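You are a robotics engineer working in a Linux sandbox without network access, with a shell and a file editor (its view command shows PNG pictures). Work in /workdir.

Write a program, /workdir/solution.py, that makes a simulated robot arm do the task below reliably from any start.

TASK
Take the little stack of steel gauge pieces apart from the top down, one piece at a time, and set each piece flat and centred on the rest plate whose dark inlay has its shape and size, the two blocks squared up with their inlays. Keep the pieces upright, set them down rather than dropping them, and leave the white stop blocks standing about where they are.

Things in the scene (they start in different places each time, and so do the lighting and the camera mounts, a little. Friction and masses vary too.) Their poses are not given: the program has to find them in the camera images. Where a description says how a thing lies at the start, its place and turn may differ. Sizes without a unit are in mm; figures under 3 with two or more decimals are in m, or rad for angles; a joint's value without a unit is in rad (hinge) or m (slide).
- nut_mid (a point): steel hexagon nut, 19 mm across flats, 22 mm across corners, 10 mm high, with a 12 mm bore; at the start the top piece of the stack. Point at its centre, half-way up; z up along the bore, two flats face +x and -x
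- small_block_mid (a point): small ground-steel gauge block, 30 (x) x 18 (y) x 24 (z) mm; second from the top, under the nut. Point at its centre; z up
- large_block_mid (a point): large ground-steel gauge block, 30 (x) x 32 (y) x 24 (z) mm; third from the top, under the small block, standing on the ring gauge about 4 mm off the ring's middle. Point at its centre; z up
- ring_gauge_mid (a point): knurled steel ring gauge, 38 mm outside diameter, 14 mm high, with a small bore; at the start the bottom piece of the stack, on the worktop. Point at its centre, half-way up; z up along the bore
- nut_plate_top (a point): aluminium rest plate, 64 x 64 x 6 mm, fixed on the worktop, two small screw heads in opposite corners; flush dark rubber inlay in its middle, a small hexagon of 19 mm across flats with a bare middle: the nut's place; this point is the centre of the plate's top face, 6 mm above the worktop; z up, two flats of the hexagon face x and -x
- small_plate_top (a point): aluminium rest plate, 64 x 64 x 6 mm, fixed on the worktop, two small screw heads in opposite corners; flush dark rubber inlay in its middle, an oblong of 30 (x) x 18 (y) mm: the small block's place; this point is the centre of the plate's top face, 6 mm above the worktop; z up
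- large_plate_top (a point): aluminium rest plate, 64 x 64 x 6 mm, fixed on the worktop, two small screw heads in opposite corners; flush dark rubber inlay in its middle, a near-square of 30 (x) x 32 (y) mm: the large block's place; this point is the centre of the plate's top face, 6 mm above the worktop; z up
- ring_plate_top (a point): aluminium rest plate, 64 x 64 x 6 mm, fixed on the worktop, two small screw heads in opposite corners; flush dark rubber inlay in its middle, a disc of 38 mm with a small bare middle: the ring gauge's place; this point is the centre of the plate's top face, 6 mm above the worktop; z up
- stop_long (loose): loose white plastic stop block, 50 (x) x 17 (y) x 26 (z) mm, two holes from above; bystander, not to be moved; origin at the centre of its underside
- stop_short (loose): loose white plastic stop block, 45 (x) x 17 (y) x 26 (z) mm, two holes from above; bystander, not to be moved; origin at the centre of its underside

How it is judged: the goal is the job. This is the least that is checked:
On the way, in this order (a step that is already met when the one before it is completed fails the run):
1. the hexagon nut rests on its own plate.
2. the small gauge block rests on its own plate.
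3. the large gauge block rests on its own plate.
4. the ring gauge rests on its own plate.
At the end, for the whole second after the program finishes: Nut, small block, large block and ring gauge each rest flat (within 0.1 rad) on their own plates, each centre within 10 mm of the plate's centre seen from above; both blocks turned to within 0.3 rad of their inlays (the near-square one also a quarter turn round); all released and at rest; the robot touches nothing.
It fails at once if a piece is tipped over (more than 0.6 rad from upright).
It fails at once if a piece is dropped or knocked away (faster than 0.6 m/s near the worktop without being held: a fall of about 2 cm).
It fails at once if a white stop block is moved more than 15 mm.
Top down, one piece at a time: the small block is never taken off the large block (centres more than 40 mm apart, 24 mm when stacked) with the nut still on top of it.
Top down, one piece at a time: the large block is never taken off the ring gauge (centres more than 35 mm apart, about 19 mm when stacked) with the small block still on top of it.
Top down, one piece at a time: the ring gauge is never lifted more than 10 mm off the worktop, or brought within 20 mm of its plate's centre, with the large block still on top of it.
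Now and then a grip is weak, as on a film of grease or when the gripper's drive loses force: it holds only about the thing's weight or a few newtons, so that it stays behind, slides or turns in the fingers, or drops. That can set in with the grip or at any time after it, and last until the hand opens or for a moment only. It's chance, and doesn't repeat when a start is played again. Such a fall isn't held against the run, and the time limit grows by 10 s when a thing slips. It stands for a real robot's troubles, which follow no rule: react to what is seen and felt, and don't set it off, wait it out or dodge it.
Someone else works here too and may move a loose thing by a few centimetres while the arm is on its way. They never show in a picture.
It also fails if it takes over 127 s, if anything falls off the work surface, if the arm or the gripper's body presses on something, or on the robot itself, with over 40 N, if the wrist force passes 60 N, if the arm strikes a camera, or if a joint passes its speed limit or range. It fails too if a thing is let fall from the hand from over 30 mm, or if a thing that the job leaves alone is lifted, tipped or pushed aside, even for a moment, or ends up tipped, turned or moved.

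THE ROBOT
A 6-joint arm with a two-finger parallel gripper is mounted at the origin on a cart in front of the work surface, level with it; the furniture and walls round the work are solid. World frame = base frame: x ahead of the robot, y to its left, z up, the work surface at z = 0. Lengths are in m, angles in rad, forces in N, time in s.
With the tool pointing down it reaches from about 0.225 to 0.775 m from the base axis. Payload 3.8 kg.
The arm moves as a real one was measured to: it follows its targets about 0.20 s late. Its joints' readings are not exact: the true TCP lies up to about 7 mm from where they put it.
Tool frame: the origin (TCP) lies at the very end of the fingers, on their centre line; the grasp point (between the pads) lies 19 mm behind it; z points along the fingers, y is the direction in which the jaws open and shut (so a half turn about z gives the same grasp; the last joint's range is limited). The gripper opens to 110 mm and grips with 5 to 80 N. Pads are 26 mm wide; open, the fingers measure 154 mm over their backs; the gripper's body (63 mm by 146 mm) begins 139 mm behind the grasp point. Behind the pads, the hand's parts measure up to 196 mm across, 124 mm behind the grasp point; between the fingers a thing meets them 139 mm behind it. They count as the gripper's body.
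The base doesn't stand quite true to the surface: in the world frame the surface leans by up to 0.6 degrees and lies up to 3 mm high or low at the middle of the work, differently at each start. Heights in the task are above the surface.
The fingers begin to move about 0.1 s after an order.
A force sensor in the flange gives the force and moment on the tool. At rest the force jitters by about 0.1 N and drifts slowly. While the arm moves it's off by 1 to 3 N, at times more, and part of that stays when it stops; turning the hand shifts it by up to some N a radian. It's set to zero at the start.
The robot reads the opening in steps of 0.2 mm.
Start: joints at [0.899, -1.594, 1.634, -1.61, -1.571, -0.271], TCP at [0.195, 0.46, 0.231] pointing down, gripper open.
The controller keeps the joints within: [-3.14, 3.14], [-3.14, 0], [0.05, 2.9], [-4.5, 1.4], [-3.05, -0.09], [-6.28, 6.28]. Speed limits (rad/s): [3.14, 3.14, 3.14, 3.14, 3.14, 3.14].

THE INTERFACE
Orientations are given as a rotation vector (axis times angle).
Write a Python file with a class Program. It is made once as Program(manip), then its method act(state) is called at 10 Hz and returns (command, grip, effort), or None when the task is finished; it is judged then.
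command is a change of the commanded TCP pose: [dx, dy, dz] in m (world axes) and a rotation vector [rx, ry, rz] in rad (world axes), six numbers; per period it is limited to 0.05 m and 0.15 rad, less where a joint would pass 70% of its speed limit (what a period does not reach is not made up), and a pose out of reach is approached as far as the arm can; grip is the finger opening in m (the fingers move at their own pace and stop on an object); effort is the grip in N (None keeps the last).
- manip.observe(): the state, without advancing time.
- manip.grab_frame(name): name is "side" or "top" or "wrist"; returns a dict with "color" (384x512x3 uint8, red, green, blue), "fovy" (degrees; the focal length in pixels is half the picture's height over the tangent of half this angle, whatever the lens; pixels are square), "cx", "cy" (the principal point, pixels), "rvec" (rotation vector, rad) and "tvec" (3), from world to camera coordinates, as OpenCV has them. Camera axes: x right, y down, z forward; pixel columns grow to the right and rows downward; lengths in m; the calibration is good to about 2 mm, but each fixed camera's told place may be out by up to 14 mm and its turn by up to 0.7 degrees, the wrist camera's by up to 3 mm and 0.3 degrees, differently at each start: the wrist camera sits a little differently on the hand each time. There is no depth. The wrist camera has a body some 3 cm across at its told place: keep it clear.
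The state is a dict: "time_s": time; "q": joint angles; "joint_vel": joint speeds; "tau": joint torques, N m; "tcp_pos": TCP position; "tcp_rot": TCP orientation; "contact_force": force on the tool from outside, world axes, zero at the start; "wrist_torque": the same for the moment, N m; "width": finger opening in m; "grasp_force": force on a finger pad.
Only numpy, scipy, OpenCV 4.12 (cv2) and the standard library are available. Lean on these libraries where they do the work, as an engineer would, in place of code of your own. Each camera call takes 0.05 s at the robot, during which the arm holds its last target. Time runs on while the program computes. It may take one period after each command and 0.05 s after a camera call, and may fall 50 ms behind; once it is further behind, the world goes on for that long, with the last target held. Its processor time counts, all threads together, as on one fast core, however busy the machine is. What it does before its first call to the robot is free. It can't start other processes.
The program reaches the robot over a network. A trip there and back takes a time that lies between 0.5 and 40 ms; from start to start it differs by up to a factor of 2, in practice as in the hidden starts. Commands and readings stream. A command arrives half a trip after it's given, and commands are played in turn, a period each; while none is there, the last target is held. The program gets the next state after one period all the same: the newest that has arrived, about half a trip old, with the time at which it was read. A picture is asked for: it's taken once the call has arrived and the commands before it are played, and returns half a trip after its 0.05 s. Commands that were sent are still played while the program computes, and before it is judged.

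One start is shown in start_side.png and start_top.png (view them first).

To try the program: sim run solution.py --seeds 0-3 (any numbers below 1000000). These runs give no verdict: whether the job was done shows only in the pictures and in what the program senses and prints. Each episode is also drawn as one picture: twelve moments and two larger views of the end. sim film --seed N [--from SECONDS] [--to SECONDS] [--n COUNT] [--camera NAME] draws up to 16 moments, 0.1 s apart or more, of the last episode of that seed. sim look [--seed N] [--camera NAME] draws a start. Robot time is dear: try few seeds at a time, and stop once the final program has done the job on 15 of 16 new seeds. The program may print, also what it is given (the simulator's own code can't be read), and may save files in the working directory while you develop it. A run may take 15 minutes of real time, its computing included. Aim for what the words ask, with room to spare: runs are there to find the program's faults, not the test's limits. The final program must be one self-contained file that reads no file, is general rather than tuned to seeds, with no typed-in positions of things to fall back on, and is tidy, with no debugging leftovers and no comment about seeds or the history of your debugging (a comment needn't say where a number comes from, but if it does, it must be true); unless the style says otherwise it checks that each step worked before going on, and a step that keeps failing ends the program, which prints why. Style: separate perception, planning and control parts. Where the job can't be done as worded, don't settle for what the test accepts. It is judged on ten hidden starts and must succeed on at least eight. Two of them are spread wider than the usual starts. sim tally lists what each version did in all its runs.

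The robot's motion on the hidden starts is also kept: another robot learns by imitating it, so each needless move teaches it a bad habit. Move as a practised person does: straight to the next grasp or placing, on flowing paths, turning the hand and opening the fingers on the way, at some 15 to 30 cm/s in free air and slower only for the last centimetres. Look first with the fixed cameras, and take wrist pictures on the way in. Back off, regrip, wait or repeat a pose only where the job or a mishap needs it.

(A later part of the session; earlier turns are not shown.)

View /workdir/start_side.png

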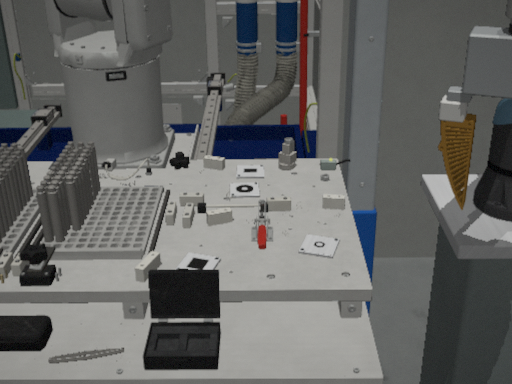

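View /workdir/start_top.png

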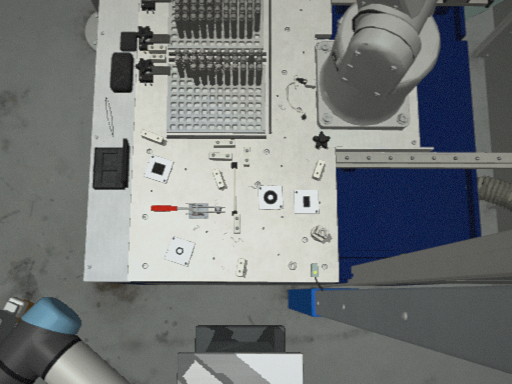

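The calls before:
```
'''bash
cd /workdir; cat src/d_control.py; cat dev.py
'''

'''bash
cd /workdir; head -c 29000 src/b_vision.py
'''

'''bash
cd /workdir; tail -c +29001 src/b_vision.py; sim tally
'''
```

```text


# ======================================================================================
# Control
# ======================================================================================

PERIOD = 0.1
FULL_OPENING = 0.11
GRIP_FORCES = {NUT: 6.0, SMALL: 10.0, LARGE: 12.0, RING: 9.0}
PAD_GIVE = {NUT: 2.3 * MM, SMALL: 1.0 * MM, LARGE: 1.1 * MM, RING: 3.4 * MM}    # at those forces
SQUEEZE = 10 * MM           # how much further than a piece's width the fingers are told to close
DESCENT_SPEED, CREEP_SPEED = 0.12, 0.010
TOUCH_FORCE, BUMP_FORCE = 3.5, 6.0


class Arm:
    """Plays strokes as commands and keeps the latest readings."""

    def __init__(self, state):
        self.state, self.clock, self.strokes = state, 0.0, []
        self.base = as_pose(state["tcp_pos"], Rotation.from_rotvec(state["tcp_rot"]).as_matrix(), YAW_MIDDLE)
        self.opening, self.effort = state["width"], GRIP_FORCES[NUT]
        self._pushes = []
        self.resync()

    @property
    def pose(self):
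        """Where the hand is."""
        axes = Rotation.from_rotvec(self.state["tcp_rot"]).as_matrix()
        return as_pose(self.state["tcp_pos"], axes, self.target[YAW])

    @property
    def target(self):
        """Where it has been told to be by now."""
        return total(self.base, self.strokes, self.clock)

    @property
    def goal(self):
        """Where it will be when all strokes are played."""
        return self.base + sum((s.change for s in self.strokes), np.zeros(5))

    @property
    def time_left(self):
        return max((s.end for s in self.strokes), default=self.clock) - self.clock

    @property
    def crossing_left(self):
        return crossing_end(self.strokes, self.clock) - self.clock

    @property
    def push(self):
        """Upward force on the hand, less the sensor's recent offset."""
        return self._pushes[-1] - np.median(self._pushes[:-2]) if len(self._pushes) > 4 else 0.0

    def sense(self, state):
        self.state = state
        self._pushes = self._pushes[-11:] + [state["contact_force"][2]]

    def route(self, goal):
        """Head for a goal, blending into the strokes under way."""
        self.strokes = [s for s in self.strokes if s.start < self.clock]
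        self.strokes += plan_route(self.clock, self.base, self.strokes, goal)

    def add(self, change, duration):
        self.strokes.append(Stroke(self.clock, duration, change))

    def lower_to(self, z):
        self.strokes.append(vertical(self.clock, z - self.goal[2], DESCENT_SPEED))

    def steer(self, change):
        """Blend in a small correction, to be complete by the end of the way across."""
        if np.linalg.norm(change[:3]) > 0.3 * MM or abs(change[YAW]) > 0.02:
            self.add(change, max(self.crossing_left, 0.4, 1.7 * abs(change[YAW])))

    def halt(self, pose=None):
        self.base, self.strokes = self.target if pose is None else pose, []

    def resync(self):
        """Take the controller's target to be where the resting arm stands."""
        self._sent_pos = np.array(self.state["tcp_pos"])
        self._sent_rot = Rotation.from_rotvec(self.state["tcp_rot"])

    def command(self):
        """Advance by one period and return what to send to the robot."""
        self.clock += PERIOD
        self.base = self.base + sum((s.change for s in self.strokes if s.end <= self.clock), np.zeros(5))
        self.strokes = [s for s in self.strokes if s.end > self.clock]
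        target = self.target
        shift = target[:3] - self._sent_pos
        spin = (Rotation.from_matrix(tool_axes(target)) * self._sent_rot.inv()).as_rotvec()
        share = 1 / max(1.0, np.linalg.norm(shift) / 0.04, np.linalg.norm(spin) / 0.14)
        self._sent_pos = self._sent_pos + share * shift
        self._sent_rot = Rotation.from_rotvec(share * spin) * self._sent_rot
        return share * np.r_[shift, spin], self.opening, self.effort


# ======================================================================================
# The job
# ======================================================================================

class Mishap(Exception):
    """A step went wrong in a way that another try may put right."""


def stands_true(body, plate):
    """Whether a piece is centred on its plate and, if a block, squared up with the inlay."""
    period = {SMALL: np.pi, LARGE: np.pi / 2}.get(body.shape)
    return (np.linalg.norm((body.pos - plate.pos)[:2]) < 6.5 * MM
            and (period is None or abs(wrap(body.yaw - plate.yaw, period)) < 0.15))


class Program:
    """Runs the job as a generator that yields once for each control period."""
    TRIES = 6

    def __init__(self, manip):
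        self.manip = manip
        self.arm = self.camera = self.scene = None
        self.pile = None            # what the piece in turn is the top of
        self.hold = None            # how it sits in the hand
        self.taken = None           # where it stood when it was lifted
        self.held_width = self.height_trim = 0.0
        self.last_look = -np.inf
        self.job = self.run()

    def act(self, state):
        if self.arm is None:
            self.arm = Arm(state)
        self.arm.sense(state)
        try:
            next(self.job)
        except StopIteration:
            return None
        except JobFailed as failure:
            print(f"Stopping: {failure}.")
            return None
        return self.arm.command()

    def run(self):
        self.survey()
        for piece in PIECES:
            self.pile, self.arm.effort, self.height_trim = self.scene.stack, GRIP_FORCES[piece], 0.0
            for _ in range(self.TRIES):
                try:
                    yield from self.reach()
                    yield from self.grasp()
                    yield from self.carry()
                    yield from self.release()
                    break
                except Mishap as mishap:
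                    print(f"{self.arm.state['time_s']:.1f} s, {piece.name}: {mishap}.")
                    yield from self.recover(piece)
            else:
                raise JobFailed(f"the {piece.name} could not be placed in {self.TRIES} tries")
        yield from self.settle()
        print("All four pieces are on their plates.")

    # ---- Looking ---------------------------------------------------------------------

    def survey(self):
        top, side, wrist = (self.manip.grab_frame(name) for name in ("top", "side", "wrist"))
        pose = self.arm.pose
        self.camera = WristCamera(wrist, pose[:3], tool_axes(pose), self.arm.opening)
        self.scene = Scene(View(top), View(side))

    def look(self):
        self.last_look = self.arm.clock
        view = self.camera.view(self.manip.grab_frame("wrist"))
        if self.hold:
            view.held = self.hold.body(as_pose(*self.camera.hand_at(view), YAW_MIDDLE))
        return view

    def look_due(self, body, within, interval=0.25):
        """Whether a picture taken now would show a body from near enough to be of use."""
        pose = self.arm.pose
        return (self.arm.clock - self.last_look > interval
                and np.linalg.norm((pose[:3] - body.pos)[:2]) < within
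                and self.camera.would_see(np.r_[body.pos[:2], body.top - 5 * MM], pose[:3],
                                          tool_axes(pose), self.arm.state["width"]))

    def plate_in_passing(self):
        """Whether a picture taken now would show a plate that has had few views."""
        scene = self.scene
        return any(self.look_due(plate, 0.42, 0.45) for piece, plate in scene.plates.items()
                   if piece not in scene.placed and scene.views_of_plate(piece) < 2)

    def watch_pile(self, grasp):
        """Take a picture if one is due. True if the grasp has to be chosen anew."""
        scene, pile, before = self.scene, self.pile, self.pile.top
        if not (self.look_due(before, 0.16 if pile.known else 0.25) or self.plate_in_passing()):
            return False
        view, was_known, was_confirmed = self.look(), pile.known, pile.confirmed
        scene.see_plates(view)
        scene.see_pile(view, pile)
        if not pile.confirmed:
            return False
        body = pile.top
        moved = np.linalg.norm((body.pos - before.pos)[:2]) > 6 * MM
        turned = body.shape.period and abs(wrap(body.yaw - before.yaw, face_period(body.shape))) > 0.3
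        ground = scene.ground(body.pos)[0]
        if (moved or not was_confirmed) and body.pos[2] + TIP_GAP < ground + LOW_CLUTTER:
            scene.stops = find_stops([view], body.pos, ground)
            hold, pose = self.aim(grasp)
            if finger_clearance(pose, hold.width + 2 * JAW_ROOM, scene.obstacles(but=pile)) < 5 * MM:
                return True
        return moved or turned or not was_known

    # ---- Taking a piece --------------------------------------------------------------

    def aim(self, grasp):
        """The hold and the pose that a grasp comes to with the pile as last seen."""
        body, (yaw, lean) = self.pile.top, grasp
        if body.shape.period:
            yaw += wrap(body.yaw + np.pi / 2 - yaw, face_period(body.shape))
        hold = Hold.planned(body, yaw, lean)
        return hold, hold.pose(body.pos + UP * self.height_trim, yaw)

    def head_for_pile(self):
        """Choose a grasp and set out for the point above it."""
        arm, scene, body = self.arm, self.scene, self.pile.top
        obstacles, heading_for = scene.obstacles(but=self.pile), arm.goal
        if arm.clock == 0:          # turned so, the camera looks along the work past the fingers
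            heading_for[YAW] = YAW_MIDDLE
        grasp = choose_grasp(body, arm.target, heading_for, scene.plates[body.shape], obstacles)
        _, goal = self.aim(grasp)
        tips = max(travel_height(arm.target, goal, scene.ground(body.pos)[0], obstacles),
                   body.top + (20 * MM if scene.placed else 36 * MM))
        goal[2] = tips + PAD_HALF * np.abs(np.sin([arm.target[LEAN], goal[LEAN]])).max()
        arm.route(goal)
        return grasp

    def reach(self):
        """Bring the open fingers astride the top piece, looking at it on the way."""
        self.pile.forget_views()
        for _ in range(4):
            grasp = yield from self.approach(self.head_for_pile())
            if (yield from self.descend(grasp)):
                return
            self.arm.halt()
        raise Mishap("it does not stay in one place")

    def approach(self, grasp):
        """Follow the route until the pile is surely seen and it is time to go down."""
        arm, pile, waited = self.arm, self.pile, 0
        for _ in range(120):
            hold, goal = self.aim(grasp)
            drop = max(arm.goal[2] - goal[2], 30 * MM)
            free_share = (drop - pile.top.shape.height - 2 * MM) / drop
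            lead = min(0.5, 0.1 + vertical(0.0, drop, DESCENT_SPEED).time_at(free_share))
            if arm.crossing_left < 1.0:
                arm.opening = max(arm.opening, hold.width + 2 * JAW_ROOM)
            if pile.steady and arm.crossing_left < lead:
                arm.opening = hold.width + 2 * JAW_ROOM
                return grasp
            waited = waited + 1 if arm.time_left <= 0 else 0
            if waited > 12:
                break
            yield
            if self.watch_pile(grasp):
                grasp = self.head_for_pile()
            elif pile.confirmed:
                arm.steer((self.aim(grasp)[1] - arm.goal) * [1, 1, 0, 1, 1])
        raise Mishap("it is not where it was expected")

    def descend(self, grasp):
        """Go down astride the piece. False if it turns out to be somewhere else."""
        arm, late = self.arm, 0
        arm.lower_to(self.aim(grasp)[1][2])
        while arm.time_left > 0 or np.linalg.norm((arm.pose - arm.goal)[:3]) > 4 * MM:
            yield
            if arm.push > BUMP_FORCE:
                early = arm.pose[2] - arm.goal[2]
                arm.halt(arm.pose + RISE * 2.5 * MM)
                if early > 5 * MM:
                    raise Mishap("the fingers met something on the way down")
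                break
            if arm.time_left > 0.25:
                if self.watch_pile(grasp):
                    return False
                arm.steer(self.aim(grasp)[1] - arm.goal)
            late = late + 1 if arm.time_left <= 0 else 0
            if late > 8:
                arm.resync()
                raise Mishap("the hand did not arrive")
        return True

    def grasp(self):
        """Close gently on the piece and check its width and the grip."""
        arm, body, shape = self.arm, self.pile.top, self.pile.top.shape
        yaw = body.yaw - arm.goal[YAW]
        if shape.period:
            yaw -= wrap(yaw + np.pi / 2, face_period(shape))
        expected = shape.width(np.pi / 2 - yaw)
        for opening in (expected + 4 * MM, expected - 3 * MM):
            arm.opening = opening
            yield
            if arm.push > TOUCH_FORCE:          # the tips have come down on the support
                arm.halt(arm.pose + RISE * 2 * MM)
        arm.opening = expected - SQUEEZE
        for _ in range(6):
            before = arm.state["width"]
            yield
            width, force = arm.state["width"], arm.state["grasp_force"]
            if force > 0.7 * arm.effort and abs(width - before) < 1.5 * MM:
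                break

        size = width + PAD_GIVE[shape]
        offset = turn(-arm.goal[YAW]) @ (body.pos - arm.goal[:3]) * [1, 0, 1]
        hold = Hold(shape, offset, yaw, arm.goal[LEAN])
        if shape is LARGE:
            hold = min(hold, replace(hold, yaw=yaw + np.pi / 2), key=lambda h: abs(h.width - size))
        if size > hold.width - 2 * MM and force < 0.5 * arm.effort:
            raise Mishap("the grip is weak")
        if not -2 * MM < size - hold.width < (0.9 if shape is NUT else 2) * MM:
            # Too wide, the tips have caught the piece below; too narrow, only an upper edge.
            self.height_trim += 1.5 * MM * np.sign(size - hold.width)
            raise Mishap(f"the fingers closed on {size / MM:.0f} mm instead of {hold.width / MM:.0f}")
        self.hold, self.held_width, self.taken = hold, width, self.pile.bodies.pop(0)

    # ---- Setting it down -------------------------------------------------------------

    def step_holding(self):
        """Let one period pass and make sure that the piece is still between the fingers."""
        yield
        if self.arm.state["width"] < self.arm.opening + 2 * MM:
            raise Mishap("it slipped out of the fingers")

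    def grip_is_giving(self):
        state = self.arm.state
        return state["width"] < self.held_width - 1.2 * MM or state["grasp_force"] < 0.75 * self.arm.effort

    def carry(self):
        """Take the piece to its plate and lower it until it is felt to stand there."""
        arm, scene, hold, start = self.arm, self.scene, self.hold, self.arm.goal
        piece = hold.shape
        placing = choose_placing(hold, start, scene.plates[piece], scene.obstacles())
        if placing is None:
            yield from self.let_go()
            raise Mishap("this grasp leaves no room at the plate")

        def above_plate():
            return placing.pose(hold, scene.plates[piece]) + np.r_[placing.sidestep + UP * SLIDE_HEIGHT, 0, 0]

        goal = above_plate()
        underside = travel_height(start, goal, scene.plates[piece].pos[2], scene.obstacles())
        goal[2] = max(underside - hold.offset[2], start[2] + piece.height + 4 * MM)
        arm.route(goal)
        lowering = False
        while not lowering or arm.time_left > 0.15:
            if not lowering and arm.crossing_left < 0.4:
                arm.lower_to(above_plate()[2])
                lowering = True
            yield from self.step_holding()
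            if self.grip_is_giving() and not lowering and np.linalg.norm((arm.pose - start)[:2]) < 8 * MM:
                yield from self.put_back(start)
                raise Mishap("the grip gave way, so it was put back")
            if lowering and arm.pose[2] - arm.goal[2] < 25 * MM and arm.push > BUMP_FORCE:
                break
            in_time = not lowering or arm.time_left > 0.4
            if in_time and (self.look_due(scene.plates[piece], 0.1) or self.plate_in_passing()):
                scene.see_plates(self.look(), piece)
                arm.steer((above_plate() - arm.goal) * [1, 1, lowering, 1, 1])

        if placing.sidestep.any():
            yield from self.slide(-placing.sidestep)
        yield from self.touch_down(placing.pose(hold, scene.plates[piece])[2])

    def slide(self, shift):
        """Move the held piece sideways just above its plate."""
        arm = self.arm
        arm.add(np.r_[shift, 0, 0], duration_for(np.linalg.norm(shift), 0.07, ACCELERATION))
        while arm.time_left > 0.15:
            yield from self.step_holding()

    def touch_down(self, expected_z):
        """Creep down until the held piece is felt to stand."""
        arm = self.arm
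        while arm.push < TOUCH_FORCE:
            if arm.pose[2] < expected_z - 10 * MM:
                raise JobFailed(f"nothing is felt under the {self.hold.shape.name}")
            arm.add(-RISE * CREEP_SPEED * PERIOD, PERIOD)
            yield from self.step_holding()
        arm.halt(arm.goal + RISE * (arm.pose[2] + 0.4 * MM - arm.goal[2]))

    def put_back(self, start):
        """Return a piece that has slid in the fingers to where it was taken from."""
        arm = self.arm
        arm.halt()
        arm.add((start - arm.goal) * [1, 1, 0, 1, 1], 0.4)
        for _ in range(4):
            yield from self.step_holding()
        arm.lower_to(min(arm.goal[2], start[2] + self.hold.shape.height))
        while arm.time_left > 0 and arm.push < BUMP_FORCE:
            yield from self.step_holding()
        yield from self.touch_down(start[2])
        yield from self.let_go()

    def let_go(self):
        """Open a little and start to draw back along the fingers."""
        arm, width = self.arm, self.hold.width
        yield
        arm.opening = width + 2 * RELEASE_ROOM
        for _ in range(6):
            yield
            if arm.state["width"] > width + RELEASE_ROOM:
                break
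        self.hold = None
        rise, back = LOW_CLUTTER + HEADROOM + 10 * MM, -tool_axes(arm.goal)[:, 2]
        arm.add(np.r_[back * rise / back[2], 0, 0], duration_for(rise, VERTICAL_SPEED, ACCELERATION))
        while arm.time_left > 0.35:
            yield

    def release(self):
        """Let go and check, while drawing back, how the piece stands."""
        scene, piece = self.scene, self.hold.shape
        plate, body = scene.plates[piece], self.hold.body(self.arm.goal)
        self.pile = Pile([body.moved(UP * (plate.top - body.pos[2]))], reach=24 * MM, known=True)
        self.taken = None
        yield from self.let_go()
        for _ in range(3):
            scene.see_pile(self.look(), self.pile)
            if self.pile.confirmed and stands_true(self.pile.top, plate):
                scene.placed[piece] = self.pile.top
                return
            yield
            yield
        raise Mishap("it is not seen standing true on its plate")

    # ---- Putting things right --------------------------------------------------------

    def settle(self):
        arm = self.arm
        while arm.time_left > 0:
            yield
        for _ in range(8):
            if np.linalg.norm((arm.pose - arm.goal)[:3]) < 1 * MM:
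                return
            yield

    def recover(self, piece):
        """Draw back and find out where the piece is now."""
        arm, scene, pile = self.arm, self.scene, self.pile
        if pile is scene.stack and not pile.known:
            if not scene.other_candidates:
                raise JobFailed("the stack is nowhere to be seen")
            self.pile = scene.next_stack_candidate()
            return

        stood = self.taken or pile.bodies.pop(0)
        last_seen = self.hold.body(arm.pose) if self.hold else stood
        near = np.linalg.norm((last_seen.pos - stood.pos)[:2]) < 50 * MM
        if self.hold or arm.state["width"] < piece.width(np.pi / 2):
            arm.halt()
        self.hold = self.taken = None
        views = yield from self.look_from_above(stood if near else last_seen)
        if near:
            again = Pile([stood, *pile.bodies], reach=90 * MM, known=True)
            for view in views:
                scene.see_pile(view, again)
            if again.confirmed and views[-1].support(again.bodies[:1]) > Pile.LIKELY:
                pile.bodies = again.bodies
                return
        score, body = scene.find_fallen(piece, views, last_seen.pos)
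        if score < Pile.LIKELY:
            raise JobFailed(f"the {piece.name} is nowhere to be seen standing upright")
        self.pile = Pile([body], reach=15 * MM, known=True)

    def look_from_above(self, body):
        """Rise over a body's place, open the fingers wide and return two views of it."""
        arm, scene = self.arm, self.scene
        tips = max(scene.ground(body.pos)[0] + 85 * MM, body.top + 35 * MM)
        goal = np.r_[body.pos[:2], tips, arm.goal[YAW:]]
        while arm_clearance(goal) < ARM_MARGIN:
            goal[1] += 10 * MM
        if arm.state["grasp_force"] > 1:
            arm.opening = arm.state["width"] + 3 * RELEASE_ROOM
            yield
            yield
        arm.route(goal)
        while arm.time_left > 0:
            if arm.pose[2] > tips - 40 * MM:
                arm.opening = FULL_OPENING
            yield
        arm.opening = FULL_OPENING
        yield
        yield
        first = self.look()
        yield from self.settle()
        return [first, self.look()]
import pickle, os, time
exec(open('/workdir/solution.py').read())
_P=Program
class Rec:
    def __init__(s,m,prog): s.m=m;s.prog=prog;s.f=None
    def put(s,x): pickle.dump(x,s.f);s.f.flush()
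    def grab_frame(s,n):
        f=s.m.grab_frame(n);s.put(('frame',n,f));return f
class Program(_P):
    def __init__(s,m):
        s.rec=Rec(m,s);os.makedirs('/workdir/r',exist_ok=True);s.name='/workdir/r/%d_%d.pk'%(time.time()%1e6,os.getpid());s.rec.f=open(s.name,'wb');print(s.name);super().__init__(s.rec)
    def act(s,st):
        s.rec.put(('state',st));c=super().act(st);s.rec.put(('cmd',c));return c
    def t(s): return '%.1f'%s.arm.state['time_s']
    def grasp(s):
        B=s.pile.bodies[:];b=B[0];g=s.arm.goal
        if b.shape is NUT: print('   z plane %.1f+-%.1f free %.1f'%(*np.array(s.scene.ground(b.pos))*1e3,fit_edges(B,s.pile.views,.01)[0][-1].pos[2]*1e3))
        yield from super().grasp()
        print(s.t(),'grasp',b.shape.name,(b.pos*1e3).round(1),'yaw %.0f lean %.0f'%tuple(np.degrees(g[3:])),'w %.1f/%.1f f %.1f'%(s.arm.state['width']*1e3,s.hold.width*1e3,s.arm.state['grasp_force']),'sup',[round(v.support(B),2) for v in s.pile.views],'top %.2f'%s.pile.views[-1].support(B[:1]),'pl',len(s.scene._plate_sigmas),'stops',len(s.scene.stops))
    def release(s):
        h=s.hold;p=s.scene.plates[h.shape];b=h.body(s.arm.goal);t=s.t();g=s.arm.goal
        try: yield from super().release()
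        finally:
            q=s.pile
            print(t,'  set dz %.1f yaw %.0f'%((b.pos[2]-p.top)*1e3,np.degrees(g[3])),'nv',len(s.scene._plate_views[h.shape]),*(['seen',((q.top.pos-p.pos)[:2]*1e3).round(1),'%.0f'%np.degrees(wrap(q.top.yaw-p.yaw,np.pi)),'sup %.2f'%q.views[-1].support(q.bodies)] if q.views else ['unseen']))
```

```text


# ======================================================================================
# Perception
# ======================================================================================

class Grid:
    """A level raster in the world; columns run along x and rows along y."""

    def __init__(self, low, high, step):
        self.low, self.step = np.asarray(low), step
        self.size = tuple(int(n) + 1 for n in np.round((high - self.low) / step))
        self.centre = self.low + (np.array(self.size) - 1) * step / 2

    @classmethod
    def around(cls, centre, reach, step):
        reach = round(reach / step) * step
        return cls(centre[:2] - reach, centre[:2] + reach, step)

    def padded(self, cells):
        return Grid(self.low - cells * self.step,
                    2 * self.centre - self.low + cells * self.step, self.step)

    def place(self, row, col):
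        return self.low + np.array([col, row]) * self.step

    def distances(self, point):
        """Each cell's distance from a point, seen from above."""
        rows, cols = np.ogrid[:self.size[1], :self.size[0]]
        return np.hypot(self.low[0] + cols * self.step - point[0],
                        self.low[1] + rows * self.step - point[1])


def peak(scores):
    return np.unravel_index(np.argmax(scores), scores.shape)


def sample(image, pixels):
    """Interpolated values at an array of (column, row) positions."""
    return cv2.remap(image, np.asarray(pixels, np.float32), None, cv2.INTER_LINEAR,
                     borderMode=cv2.BORDER_REPLICATE)


class View:
    """One picture together with the camera that took it."""

    def __init__(self, frame):
        self.rgb = frame["color"]
        self.focal = self.rgb.shape[0] / 2 / np.tan(np.radians(frame["fovy"]) / 2)
        self.principal = np.array([frame["cx"], frame["cy"]])
        self.rot = Rotation.from_rotvec(frame["rvec"]).as_matrix()
        self.eye = -self.rot.T @ frame["tvec"]

    def corrected(self, shift, spin=(0, 0, 0)):
        """The same picture with the camera shifted and turned in its own axes."""
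        view = object.__new__(type(self))
        view.__dict__.update(self.__dict__)
        view.eye = self.eye + self.rot.T @ shift
        view.rot = Rotation.from_rotvec(spin).as_matrix() @ self.rot
        return view

    def project(self, points):
        local = (points - self.eye) @ self.rot.T
        return self.focal * local[..., :2] / local[..., 2:] + self.principal

    def jacobian(self, points):
        """Pixel motion for each unit of world motion, shape (n, 2, 3)."""
        local = (points - self.eye) @ self.rot.T
        slope = local[:, :2] / local[:, 2:]
        return (self.rot[:2] - slope[:, :, None] * self.rot[2]) * (self.focal / local[:, 2:, None])

    def edge_normals(self, points, tangents):
        along = unit(np.einsum("nij,nj->ni", self.jacobian(points), tangents))
        return np.c_[-along[:, 1], along[:, 0]]

    def rectify(self, image, grid, z):
        """An image of this view resampled onto a grid at height z."""
        lens = np.array([[self.focal, 0, self.principal[0]],
                         [0, self.focal, self.principal[1]], [0, 0, 1]])
        plane = np.c_[np.eye(3, 2) * grid.step, np.r_[grid.low, z] - self.eye]
        return cv2.warpPerspective(image, lens @ self.rot @ plane, grid.size,
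                                   flags=cv2.INTER_LINEAR | cv2.WARP_INVERSE_MAP)

    @cached_property
    def usable(self):
        """1 where the picture shows the scene, 0 elsewhere."""
        mask = np.zeros(self.rgb.shape[:2], np.float32)
        mask[3:-3, 3:-3] = 1
        return mask

    @cached_property
    def gradient(self):
        """Brightness gradient, and in a third channel the least that counts as an edge."""
        grey = cv2.GaussianBlur(cv2.cvtColor(self.rgb.astype(np.float32), cv2.COLOR_RGB2GRAY),
                                (0, 0), 0.6)
        return cv2.merge([cv2.Scharr(grey, -1, 1, 0, scale=1 / 32),
                          cv2.Scharr(grey, -1, 0, 1, scale=1 / 32), 0.6 + 0.012 * grey])

    @cached_property
    def orientation(self):
        """Edge normals as doubled angles, of length near 1 on any clear edge."""
        gx, gy, floor = cv2.split(self.gradient)
        weight = self.usable / (gx * gx + gy * gy + floor * floor)
        return cv2.merge([(gx * gx - gy * gy) * weight, 2 * gx * gy * weight])

    def visible_edges(self, body, others=()):
        points, tangents, bright = body.edges(self.eye)
        seen = sample(self.usable, self.project(points)[None])[0] > 0.99
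        for other in others:
            if other.shape is not body.shape and other.top > body.pos[2]:
                seen &= ~other.hides(points, self.eye)
        return points[seen], tangents[seen], bright[seen]

    def shows(self, body):
        """The share of the body's edges that are in the picture and not behind the hand."""
        return len(self.visible_edges(body)[0]) / len(body.edges(self.eye)[0])

    def polarity(self, points, normals, bright):
        """+1 or -1 for edges expected to brighten or darken along their normals, else 0."""
        return np.sign(np.einsum("ni,nij,nj->n", normals, self.jacobian(points), bright))

    def support(self, bodies, others=()):
        """The share of the bodies' edges that the picture shows sharply and the right way round."""
        edges = [self.visible_edges(body, (*bodies, *others)) for body in bodies]
        points, tangents, bright = (np.vstack(part) for part in zip(*edges))
        if len(points) < 10:
            return 0.0
        normals = self.edge_normals(points, tangents)
        polarity = self.polarity(points, normals, bright)
        probe = sample(self.gradient, self.project(points)[:, None] + [[0], [-1.5], [1.5]] * normals[:, None])
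        across = np.einsum("nsi,ni->ns", probe[..., :2], normals)
        on_edge, power = across[:, 0], np.sum(probe[:, 0, :2] ** 2, axis=1) + 1e-9
        beside = np.max(across[:, 1:] * np.sign(on_edge)[:, None], axis=1)
        clear = power / (power + (0.4 * probe[:, 0, 2]) ** 2)
        aligned = (on_edge ** 2 / power) ** 3
        sharp = np.minimum(np.abs(on_edge) / np.maximum(beside, 1e-6), 1) ** 2
        return float(np.average(clear * aligned * sharp * (on_edge * polarity >= 0),
                                weights=np.where(polarity == 0, 0.5, 1.0)))

    def looks_dark(self, body):
        """Whether the body's top face is as dark as an inlay, against its surroundings."""
        rim = np.c_[body.shape.outline, np.zeros(len(body.shape.outline))] @ turn(body.yaw).T
        inside, outside = (np.median(sample(self.rgb, self.project(
            body.pos + UP * body.shape.height + scale * rim)[None])) for scale in (0.7, 1.8))
        return inside < 0.33 * outside


class WristView(View):
    """A view in which the orange fingers, the hand below them and its load are masked out."""
    TIP_ROW, CARRIER_ROW, BODY_ROW, MIDDLE_COLUMN = 200, 294, 345, 275
    held = None

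    @cached_property
    def usable(self):
        red, _, blue = cv2.split(cv2.blur(self.rgb, (3, 3)).astype(np.float32))
        hand = (red - blue > 0.3 * red + 4).astype(np.uint8)
        for side in (hand[self.CARRIER_ROW:, self.MIDDLE_COLUMN:],
                     hand[self.CARRIER_ROW:, self.MIDDLE_COLUMN::-1]):
            side[:] = np.maximum.accumulate(side, axis=1)
        if self.held:
            points = self.project(self.held.edges(self.eye)[0])
            cv2.fillConvexPoly(hand, cv2.convexHull(np.round(points).astype(np.int32)), 1)
        hand[self.BODY_ROW:] = hand[:1] = hand[:, :1] = hand[:, -1:] = 1
        return 1 - cv2.dilate(hand, np.ones((5, 5), np.uint8)).astype(np.float32)


class WristCamera:
    """The camera on the hand: its true mounting, and what it would see from a pose."""

    def __init__(self, frame, tcp_pos, tcp_rot, opening):
        self.shift = wrist_camera_shift(View(frame), tcp_pos, tcp_rot, opening)
        self._first, self._tcp_pos, self._tcp_rot = self.view(frame), tcp_pos, tcp_rot

    def view(self, frame):
        return WristView(frame).corrected(self.shift)

    def hand_at(self, view):
        """Position and axes of the TCP at the moment a view was taken."""
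        since = view.rot.T @ self._first.rot
        return view.eye + since @ (self._tcp_pos - self._first.eye), since @ self._tcp_rot

    def would_see(self, point, tcp_pos, tcp_rot, opening):
        """Whether a point is well inside the picture and not behind a finger."""
        col, row = self._first.project(self._tcp_rot @ tcp_rot.T @ (point - tcp_pos) + self._tcp_pos)
        aside, below = abs(col - WristView.MIDDLE_COLUMN), row - WristView.TIP_ROW
        half_gap = 0.75 * opening / MM
        between = aside < half_gap + 0.3 * max(below - 40, 0) - 8 and row < WristView.BODY_ROW - 20
        return 30 < col < 480 and 30 < row and (between or below < min(0.4 * (aside - half_gap), 90) - 10)


def edge_offsets(strength, steps):
    """For each row of edge strengths, the sub-pixel place of the best peak and its height."""
    inner = strength[:, 1:-1]
    peaks = np.where((inner >= strength[:, :-2]) & (inner > strength[:, 2:]), inner, 0.0)
    nearness = np.exp(-(steps[1:-1] / steps[-1]) ** 2 * 1.5)
    best = np.argmax(np.sqrt(np.maximum(peaks, 0)) * nearness, axis=1)
    rows = np.arange(len(best))
    before, at, after = (strength[rows, best + k] for k in range(3))
    vertex = 0.5 * (before - after) / np.minimum(before - 2 * at + after, -1e-6)
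    return steps[best + 1] + np.clip(vertex, -1, 1) * (steps[1] - steps[0]), peaks[rows, best]


def wrist_camera_shift(view, tcp_pos, tcp_rot, opening):
    """The wrist camera's offset from its told place, from where it sees the open fingertips."""
    across, along = np.linspace(-10, 10, 15) * MM, np.linspace(4, 16, 10) * MM
    rows = []
    for y in np.array([1, -1]) * (opening / 2 + TIP_SETBACK):
        rows += [([x, y, 0], [1, 0, 0]) for x in across]
        rows += [([PAD_HALF, y, -z], [0, 0, 1]) for z in along]
    points, tangents = np.swapaxes(np.array(rows, float) @ tcp_rot.T, 0, 1)
    points = points + tcp_pos
    orange = view.rgb[..., 0].astype(np.float32) - view.rgb[..., 2]
    orange = cv2.GaussianBlur(orange, (0, 0), 0.8)
    shift = np.zeros(3)
    for reach in (10, 4, 3):
        trial, steps = view.corrected(shift), np.arange(-reach, reach + 0.1, 0.5)
        normals = trial.edge_normals(points, tangents)
        profiles = sample(orange, trial.project(points)[:, None] + steps[:, None] * normals[:, None])
        offsets, _ = edge_offsets(np.gradient(profiles, axis=1) ** 4, steps)
        design = -np.einsum("ni,nij->nj", normals, trial.jacobian(points)) @ view.rot.T * MM
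        shift += MM * least_squares(lambda x: design @ x - offsets, np.zeros(3),
                                    loss="soft_l1", f_scale=0.3).x
    return shift


def yaw_steps(shape, step=np.radians(7.5)):
    return np.arange(0, shape.period - 1e-6, step) if shape.period else np.zeros(1)


def match_edges(view, shape, z, grid, yaws):
    """Edge support for a shape standing at height z, for each yaw and grid cell."""
    bins, level = 12, z + shape.height / 2
    centre = np.r_[grid.centre, z]
    templates = []
    for yaw in yaws:
        points, tangents, _ = Body(shape, centre, yaw).edges(view.eye)
        normals = view.edge_normals(points, tangents)
        direction = np.round(np.arctan2(normals[:, 1], normals[:, 0]) / np.pi * bins).astype(int)
        flat = view.eye + (points - view.eye) * ((level - view.eye[2]) / (points[:, 2:] - view.eye[2]))
        cells = np.round((flat[:, :2] - grid.centre) / grid.step).astype(int)
        templates.append((direction % bins, cells))
    pad = max(np.abs(cells).max() for _, cells in templates)
    field = view.rectify(view.orientation, grid.padded(pad), level)
    doubled = np.arange(bins) * 2 * np.pi / bins
    basis = np.c_[np.cos(doubled), np.sin(doubled)].astype(np.float32)
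    windows = sliding_window_view(np.tensordot(basis, field, (1, 2)), grid.size[::-1], (1, 2))
    return np.array([windows[direction, cells[:, 1] + pad, cells[:, 0] + pad].mean(axis=0)
                     for direction, cells in templates])


def stack_heights(shapes, ground):
    """Underside heights of shapes stacked on the ground, listed from the top down."""
    return [ground + sum(s.height for s in shapes[i + 1:]) for i in range(len(shapes))]


def spread(scores, cells):
    """Each score replaced by the best one nearby, less a little for the distance."""
    for _ in range(cells):
        scores = np.maximum(scores, cv2.dilate(scores, np.ones((3, 3), np.uint8)) - 0.01)
    return scores


class StackEvidence:
    """Edge support for each piece of a stack, over a grid, summed over views."""
    PLAY = 6 * MM           # how far a piece may stand off the stack's axis

    def __init__(self, shapes, ground, grid):
        self.shapes, self.grid = shapes, grid
        self.heights = stack_heights(shapes, ground)
        self.cells = round(self.PLAY / grid.step) if len(shapes) > 1 else 0

    def measure(self, view):
        return [match_edges(view, shape, z, self.grid, yaw_steps(shape))
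                for shape, z in zip(self.shapes, self.heights)]

    def axis_scores(self, volumes):
        return np.mean([spread(volume.max(axis=0), self.cells) for volume in volumes], axis=0)

    def bodies(self, volumes, row, col):
        """The best pose of each piece about the axis through a grid cell."""
        low = np.maximum([row - self.cells, col - self.cells], 0)
        found = []
        for shape, z, volume in zip(self.shapes, self.heights, volumes):
            k, r, c = peak(volume[:, low[0]:row + self.cells + 1, low[1]:col + self.cells + 1])
            found.append(Body(shape, np.r_[self.grid.place(low[0] + r, low[1] + c), z],
                              yaw_steps(shape)[k]))
        return found


def fit_edges(bodies, views, ground_sigma, others=(), reaches=(4, 2.5, 2)):
    """Refine place and yaw of upright bodies, and their common height, against views.

    Each view may be off by a small image shift, the more the further it was taken from
    the last one, so the result is truest to where the hand is now. Returns the bodies
    and the standard deviation of their height.
    """
    count, pixel_sigma = len(bodies), 0.5
    lift = 3 * count
    sigmas = np.r_[np.tile([5 * MM, 5 * MM, 0.2], count), ground_sigma,
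                   np.repeat([0.15 + 5 * np.linalg.norm(v.eye - views[-1].eye) for v in views], 2),
                   0.3]
    total, start = np.zeros(len(sigmas)), bodies
    normal = prior = np.diag(sigmas ** -2.0)
    edges = {(j, i): view.visible_edges(body, (*bodies, *others))
             for (j, view), (i, body) in product(enumerate(views), enumerate(bodies))}
    for reach in reaches:
        steps = np.arange(-reach, reach + 0.1, 0.5)
        blocks = []
        for (j, i), (points, tangents, bright) in edges.items():
            if len(points) == 0:
                continue
            view, body, slot = views[j], bodies[i], slice(lift + 1 + 2 * j, lift + 3 + 2 * j)
            spin = turn(body.yaw - start[i].yaw)
            arms = (points - start[i].pos) @ spin.T
            points = body.pos + arms
            normals = view.edge_normals(points, tangents @ spin.T)
            pixels = view.project(points) + total[slot]
            probe = sample(view.gradient, pixels[:, None] + steps[:, None] * normals[:, None])
            motion = np.einsum("ni,nij->nj", normals, view.jacobian(points))
            polarity = view.polarity(points, normals, bright @ spin.T)
            across = np.einsum("nsi,ni->ns", probe[..., :2], normals)
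            aligned = np.sqrt(np.maximum(3 * across ** 2 - 2 * np.sum(probe[..., :2] ** 2, axis=2), 0))
            aligned[across * polarity[:, None] < 0] *= 0.1
            offsets, strength = edge_offsets(aligned, steps)
            offsets -= polarity * total[-1]
            weight = strength ** 4 / (strength ** 4 + (1.5 * probe[:, len(steps) // 2, 2]) ** 4)
            weight[polarity == 0] *= 0.4
            design = np.zeros((len(points), len(sigmas)))
            design[:, 3 * i:3 * i + 2], design[:, lift] = motion[:, :2], motion[:, 2]
            design[:, 3 * i + 2] = motion[:, 1] * arms[:, 0] - motion[:, 0] * arms[:, 1]
            design[:, slot], design[:, -1] = normals, polarity
            blocks.append((design, offsets, weight))
        if not blocks:
            break
        design, offsets, weight = (np.concatenate(part) for part in zip(*blocks))
        change = np.zeros(len(sigmas))
        for scale in (reach / 2, reach / 3, reach / 4):
            robust = weight / (1 + ((offsets - design @ change) / scale) ** 2) / pixel_sigma ** 2
            normal = design.T @ (design * robust[:, None]) + prior
            change = np.linalg.solve(normal, design.T @ (robust * offsets) - prior @ total)
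        total += change
        bodies = [Body(b.shape, b.pos + np.r_[total[3 * i:3 * i + 2], total[lift]],
                       b.yaw + total[3 * i + 2]) for i, b in enumerate(start)]
    return bodies, float(np.sqrt(np.linalg.inv(normal)[lift, lift]))


def plate_picture(shape, yaw, step, blur):
    """How dark a plate looks from above, as a square raster about its centre."""
    fine, half = 5, round(34 * MM / step)
    canvas = np.zeros(((2 * half + 1) * fine,) * 2, np.uint8)
    for loop, ink in zip(shape.marks, (255, 190, 190, 0)):
        corners = loop @ turn(yaw)[:2, :2].T / step * fine + (len(canvas) - 1) / 2
        cv2.fillConvexPoly(canvas, np.round(corners * 16).astype(np.int32), ink, shift=4)
    small = cv2.resize(canvas.astype(np.float32) / 255, (2 * half + 1,) * 2,
                       interpolation=cv2.INTER_AREA)
    return cv2.GaussianBlur(small, (0, 0), blur / step)


def darkness(view):
    """How much darker than its surroundings each pixel is, from 0 to 1."""
    value = view.rgb.max(axis=2)
    around = cv2.medianBlur(cv2.morphologyEx(value, cv2.MORPH_CLOSE, np.ones((21, 21), np.uint8)), 9)
    return 1 - value.astype(np.float32) / np.maximum(around, 1)


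def match_plate(view, dark, shape, grid, yaws, blur):
    """Correlation of a plate's marks with a view, for each yaw and grid cell."""
    pictures = [plate_picture(shape, yaw, grid.step, blur) for yaw in yaws]
    image = view.rectify(dark, grid.padded(len(pictures[0]) // 2), shape.height)
    volume = []
    for picture in pictures:
        likeness = cv2.matchTemplate(image, picture, cv2.TM_CCOEFF_NORMED)
        contrast = cv2.matchTemplate(image, picture, cv2.TM_CCOEFF) / (picture.var() * picture.size)
        volume.append(likeness * np.clip(contrast / 0.45, 0, 1))
    return np.array(volume)


def find_plates(top):
    """The four plates in the top view, the surest first so that none is taken twice."""
    grid, dark, yaws = Grid(*WORKTOP, 2 * MM), darkness(top), np.arange(0, np.pi, np.pi / 24)
    volumes = {piece: match_plate(top, dark, shape, grid, yaws, 1.6 * MM)
               for piece, shape in PLATES.items()}
    plates = {}
    while volumes:
        piece = max(volumes, key=lambda p: volumes[p].max())
        volume = volumes.pop(piece)
        k, row, col = peak(volume)
        if volume[k, row, col] < 0.4:
            raise JobFailed(f"the {PLATES[piece].name} is not to be seen from above")
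        guess = Body(PLATES[piece], np.r_[grid.place(row, col), 0.0], yaws[k])
        plates[piece] = fit_edges([guess], [top], 0.01 * MM, reaches=(1.5,))[0][0]
        for other in volumes.values():
            other[:, max(row - 22, 0):row + 23, max(col - 22, 0):col + 23] = 0
    return plates


def align_fixed_cameras(top, side, plates):
    """Adjust both cameras, and the plates' places, until the two views agree."""
    plates = list(plates.items())
    dark, grids, maps = darkness(side), [], []
    for _, plate in plates:
        grids.append(Grid.around(plate.pos, 80 * MM, 2 * MM))
        maps.append(match_plate(side, dark, plate.shape, grids[-1], [plate.yaw], 2.5 * MM)[0])
    row, col = peak(sum(spread(scores, 3) for scores in maps))
    told = np.array([plate.pos + UP * plate.shape.height for _, plate in plates])
    seen, trust = told.copy(), np.zeros((len(plates), 1))
    for i, (grid, scores) in enumerate(zip(grids, maps)):
        low = np.maximum([row - 5, col - 5], 0)
        near = scores[low[0]:row + 6, low[1]:col + 6]
        seen[i, :2], trust[i] = grid.place(*(low + peak(near))), near.max() > 0.45

    def unpack(x):
        views = [view.corrected(x[k:k + 3] * 7 * MM, x[k + 3:k + 6] * 0.006)
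                 for view, k in ((top, 0), (side, 6))]
        return views, np.c_[x[12:].reshape(-1, 2) * 10 * MM, np.zeros(len(plates))]

    def residuals(x):
        (new_top, new_side), shifts = unpack(x)
        return np.r_[x[:12], 3 * (new_top.project(told + shifts) - top.project(told)).ravel(),
                     2 * (trust * (new_side.project(told + shifts) - side.project(seen))).ravel()]

    views, shifts = unpack(least_squares(residuals, np.zeros(12 + 2 * len(plates)), loss="soft_l1").x)
    return *views, {piece: plate.moved(shift) for (piece, plate), shift in zip(plates, shifts)}


def find_clamp(top):
    """The toggle clamp as obstacle spheres, placed by its red handle."""
    grid = Grid(*WORKTOP, 1 * MM)
    image = top.rectify(top.rgb, grid, HANDLE_HEIGHT).astype(np.float32)
    redness = image[..., 0] - image[..., 1]
    if redness.max() < 30:
        raise JobFailed("the toggle clamp is not to be seen from above")
    x, y = grid.place(*np.mean(np.nonzero(redness > redness.max() / 2), axis=1))
    return np.array([[x, y + along, z, radius] for start, end, z, radius in CLAMP_ROWS
                     for along in np.linspace(start, end, round((end - start) / (6 * MM)) + 1)])


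def find_stack_candidates(top, side, taken):
    """Likely poses of the whole stack, best first; `taken` lists (place, radius) to skip."""
    def both(evidence):
        return [(a + b) / 2 for a, b in zip(evidence.measure(top), evidence.measure(side))]

    grid = Grid(WORKTOP[0] + 20 * MM, WORKTOP[1] - 20 * MM, 2.5 * MM)
    evidence = StackEvidence(PIECES, 0.0, grid)

    # From above the stack is a knot of edges with little around it.
    strength = np.hypot(top.gradient[..., 0], top.gradient[..., 1])
    busy = top.rectify(strength / (strength + 3 * top.gradient[..., 2]), grid.padded(16), 35 * MM)
    radius = Grid.around(np.zeros(2), 16 * grid.step, grid.step).distances((0, 0))
    inside, around = radius < 19 * MM, (radius > 29 * MM) & (radius < 40 * MM)
    knot = cv2.filter2D(busy, -1, inside / inside.sum() - 0.7 * around / around.sum())
    scores = evidence.axis_scores(both(evidence)) + 0.7 * knot[16:-16, 16:-16]
    for place, clearance in taken:
        scores[grid.distances(place) < clearance] = -1

    ranked = []
    for _ in range(5):
        axis, score = grid.place(*peak(scores)), scores.max()
        scores[grid.distances(axis) < 30 * MM] = -1
        close = StackEvidence(PIECES, 0.0, Grid.around(axis, 12 * MM, 1.5 * MM))
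        volumes = both(close)
        bodies = close.bodies(volumes, *peak(close.axis_scores(volumes)))
        upper = bodies[:2]
        ranked.append((score + 0.5 * (side.support(upper) + top.support(upper[:1])), bodies))
    return [bodies for _, bodies in sorted(ranked, key=lambda entry: -entry[0])]


def find_stops(views, centre, ground):
    """Stop blocks standing near a place, as far as the views show them."""
    grid, yaws = Grid.around(centre, 80 * MM, 2 * MM), yaw_steps(STOP, np.radians(10))
    volume = np.mean([match_edges(view, STOP, ground, grid, yaws) for view in views], axis=0)
    volume[:, grid.distances(centre) < 36 * MM] = 0
    stops = []
    for _ in range(3):
        k, row, col = peak(volume)
        guess = Body(STOP, np.r_[grid.place(row, col), ground], yaws[k])
        volume[:, grid.distances(guess.pos) < 25 * MM] = 0
        (stop,), _ = fit_edges([guess], views, 0.5 * MM, reaches=(3, 2))
        if np.mean([view.support([stop]) for view in views]) > 0.38:
            stops.append(stop)
    return stops


def stop_support(views, body):
    """How well a stop block would explain the edges where a body seems to be."""
    grid, yaws = Grid.around(body.pos, 18 * MM, 1.5 * MM), yaw_steps(STOP)
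    volume = np.mean([match_edges(view, STOP, body.pos[2], grid, yaws) for view in views], axis=0)
    k, row, col = peak(volume)
    stops, _ = fit_edges([Body(STOP, np.r_[grid.place(row, col), body.pos[2]], yaws[k])], views, 1 * MM)
    return np.mean([view.support(stops) for view in views])


class Pile:
    """Pieces standing on one another, top first, followed through wrist views.

    A pile is `confirmed` while the newest view bears it out, `steady` if that view has
    hardly changed the estimate, and `known` once it has been confirmed at all.
    """
    SURE = 0.43             # edge support that tells a pile from chance anywhere
    LIKELY = 0.31           # and that is enough where it was found before

    def __init__(self, bodies, reach=54 * MM, known=False):
        self.bodies, self.reach, self.known = list(bodies), reach, known
        self.forget_views()

    def forget_views(self):
        self.views, self._volumes, self._evidence, self._last_fit = [], [], None, None
        self.confirmed = self.steady = False

    @property
    def top(self):
        return self.bodies[0]

    def update(self, view, ground, ground_sigma):
        if min(view.shows(body) for body in self.bodies[:2]) < 0.6:
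            return
        if self._evidence is None:
            self._evidence = StackEvidence([b.shape for b in self.bodies], ground,
                                           Grid.around(self.top.pos, self.reach, 1.5 * MM))

        def search(volumes):
            return self._evidence.bodies(volumes, *peak(self._evidence.axis_scores(volumes)))

        def refine(bodies, views):
            grounded = [b.moved(UP * (ground - bodies[-1].pos[2])) for b in bodies]
            return fit_edges(grounded, views, ground_sigma / 4)[0]

        def apart(a, b):
            return np.linalg.norm((a[0].pos - b[0].pos)[:2])

        volumes = self._evidence.measure(view)
        alone = search(volumes)
        if self.views and apart(alone, self.bodies) > 9 * MM:
            if view.support(refine(alone, [view])) > max(self.SURE, view.support(self.bodies) + 0.15):
                self.views, self._volumes = [], []          # it has been moved
        self.views, self._volumes = self.views[-4:] + [view], self._volumes[-4:] + [volumes]

        fresh = search([np.mean(part, axis=0) for part in zip(*self._volumes)])
        fit = max((refine(bodies, self.views) for bodies in (fresh, self.bodies)),
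                  key=lambda bodies: sum(v.support(bodies) for v in self.views))
        supports = [v.support(fit) for v in self.views]
        same = self._last_fit is not None and apart(fit, self._last_fit) < 3 * MM
        expected = (self.known and apart(fit, self.bodies) < 6 * MM
                    or same and len(supports) >= 3 and np.mean(supports) > 0.35)
        self.confirmed = supports[-1] > (self.LIKELY if expected else self.SURE)
        self.steady, self._last_fit = self.confirmed and same, fit
        if self.confirmed:
            self.bodies, self.known = fit, True


class Scene:
    """What is known of the things on the worktop."""

    def __init__(self, top, side):
        top, side, self.plates = align_fixed_cameras(top, side, find_plates(top))
        self._plates_from_afar = dict(self.plates)
        self._plate_views = {piece: [] for piece in PIECES}
        self._plate_sigmas = {}
        self._clamp = find_clamp(top)
        taken = [(plate.pos, 50 * MM) for plate in self.plates.values()]
        taken += [(sphere, 25 * MM) for sphere in self._clamp]
        first, *self.other_candidates = find_stack_candidates(top, side, taken)
        self.stack = Pile(first)
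        self.stops, self.placed = [], {}

    def views_of_plate(self, piece):
        return len(self._plate_views[piece])

    def drift(self, place):
        """What to add near a place to a position given by the fixed cameras."""
        total, weights = np.zeros(3), 1e-9
        for piece in self._plate_sigmas:
            weight = (0.03 + np.linalg.norm((self.plates[piece].pos - place)[:2])) ** -4
            total += weight * (self.plates[piece].pos - self._plates_from_afar[piece].pos)
            weights += weight
        return total / weights

    def ground(self, place):
        """Height of the worktop at a place and its uncertainty, from the plates seen so far."""
        def terms(point):
            return np.r_[1.0, point[:2] - WORKTOP.mean(axis=0)]

        information, moment = np.diag(np.array([5 * MM, 0.01, 0.01]) ** -2), np.zeros(3)
        for piece, sigma in self._plate_sigmas.items():
            row, weight = terms(self.plates[piece].pos), 1 / (sigma ** 2 + (0.7 * MM) ** 2)
```

```text
            information += weight * np.outer(row, row)
            moment += weight * row * self.plates[piece].pos[2]
        covariance, row = np.linalg.inv(information), terms(place)
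        return row @ covariance @ moment, np.sqrt(row @ covariance @ row)

    def obstacles(self, but=None):
        """Spheres (x, y, z, radius) on everything known to stand up from the worktop."""
        clamp = self._clamp + np.r_[self.drift(self._clamp[0, :3]), 0]
        bodies = [*self.stops, *self.placed.values()]
        if but is not self.stack:
            bodies += self.stack.bodies
        return np.vstack([clamp, *(body.spheres() for body in bodies)])

    def see_plates(self, view, wanted=None):
        """Refine the wanted plate, and any other that has had few views yet."""
        for piece, plate in self.plates.items():
            views = self._plate_views[piece]
            if piece in self.placed or (piece is not wanted and len(views) >= 3):
                continue
            if not views:
                plate = self._plates_from_afar[piece]
                plate = self.plates[piece] = plate.moved(self.drift(plate.pos))
            if view.shows(plate) < (0.25 if piece is wanted else 0.75):
                continue
            reach = 6 if views else 14 if self._plate_sigmas else 30
            z, grid = self.ground(plate.pos)[0], Grid.around(plate.pos, reach * MM, 1 * MM)
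            scores = match_edges(view, plate.shape, z, grid, [plate.yaw])[0]
            guess = Body(plate.shape, np.r_[grid.place(*peak(scores)), z], plate.yaw)
            if view.support([guess], self.stack.bodies) < 0.45:
                continue
            views[:] = views[-4:] + [view]
            (self.plates[piece],), self._plate_sigmas[piece] = fit_edges(
                [guess], views, 5 * MM, self.stack.bodies)

    def floor(self, place):
        """Height and uncertainty of what a piece at a place stands on: plate or worktop."""
        ground, sigma = self.ground(place)
        for plate in self.plates.values():
            if plate.distance(np.r_[place[:2], plate.top]) < 1e-6:
                ground = plate.top
        return ground, sigma

    def see_pile(self, view, pile):
        pile.update(view, *self.floor(pile.bodies[-1].pos))

    def next_stack_candidate(self):
        bodies = self.other_candidates.pop(0)
        self.stack = Pile(body.moved(self.drift(body.pos)) for body in bodies)
        return self.stack

    def find_fallen(self, shape, views, centre):
        """The best match for a lone piece near a place, as (score, body)."""
        grid, yaws, ground = Grid.around(centre, 120 * MM, 1.5 * MM), yaw_steps(shape), self.ground(centre)[0]
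        volume = np.mean([match_edges(view, shape, ground + 3 * MM, grid, yaws) for view in views], axis=0)
        known = [*self.stack.bodies, *self.placed.values()]
        for body in known:
            volume[:, grid.distances(body.pos) < 17 * MM] = 0
        matches = []
        for _ in range(6):
            k, row, col = peak(volume)
            place = grid.place(row, col)
            volume[:, grid.distances(place) < 14 * MM] = 0
            guess = Body(shape, np.r_[place, self.floor(place)[0]], yaws[k])
            (body,), _ = fit_edges([guess], views, 1 * MM, known)
            score = np.mean([view.support([body], known) for view in views])
            if views[-1].looks_dark(body) or stop_support(views, body) > score:
                continue
            matches.append((score - np.linalg.norm(place - centre[:2]), body))
        return max(matches, key=lambda match: match[0], default=(0.0, None))
version 1, probe.py: 36 runs, on seeds 0-35; peak wrist force 0 N, highest fall 0 mm, largest shift of a thing to be left alone 0 mm
version 2, probe2.py: 4 runs, on seeds 0,3,5,10; peak wrist force 5 N, highest fall 0 mm, largest shift of a thing to be left alone 0 mm
version 3, probe3.py: 1 runs, on seeds 5; peak wrist force 1 N, highest fall 0 mm, largest shift of a thing to be left alone 0 mm
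version 4, probe4.py: 4 runs, on seeds 1-2,5,7; peak wrist force 60 N, highest fall 0 mm, largest shift of a thing to be left alone 0 mm
version 5, probe5.py: 1 runs, on seeds 1; peak wrist force 40 N, highest fall 0 mm, largest shift of a thing to be left alone 0 mm
version 6, dev.py: 12 runs, on seeds 0-8; peak wrist force 23 N, highest fall 10 mm, largest shift of a thing to be left alone 0 mm
version 7, dev.py: 4 runs, on seeds 4,7,9-10; peak wrist force 19 N, highest fall 0 mm, largest shift of a thing to be left alone 0 mm
version 8, dev.py: 12 runs, on seeds 12-23; peak wrist force 22 N, highest fall 0 mm, largest shift of a thing to be left alone 0 mm
The program as it stands hasn't run.
```

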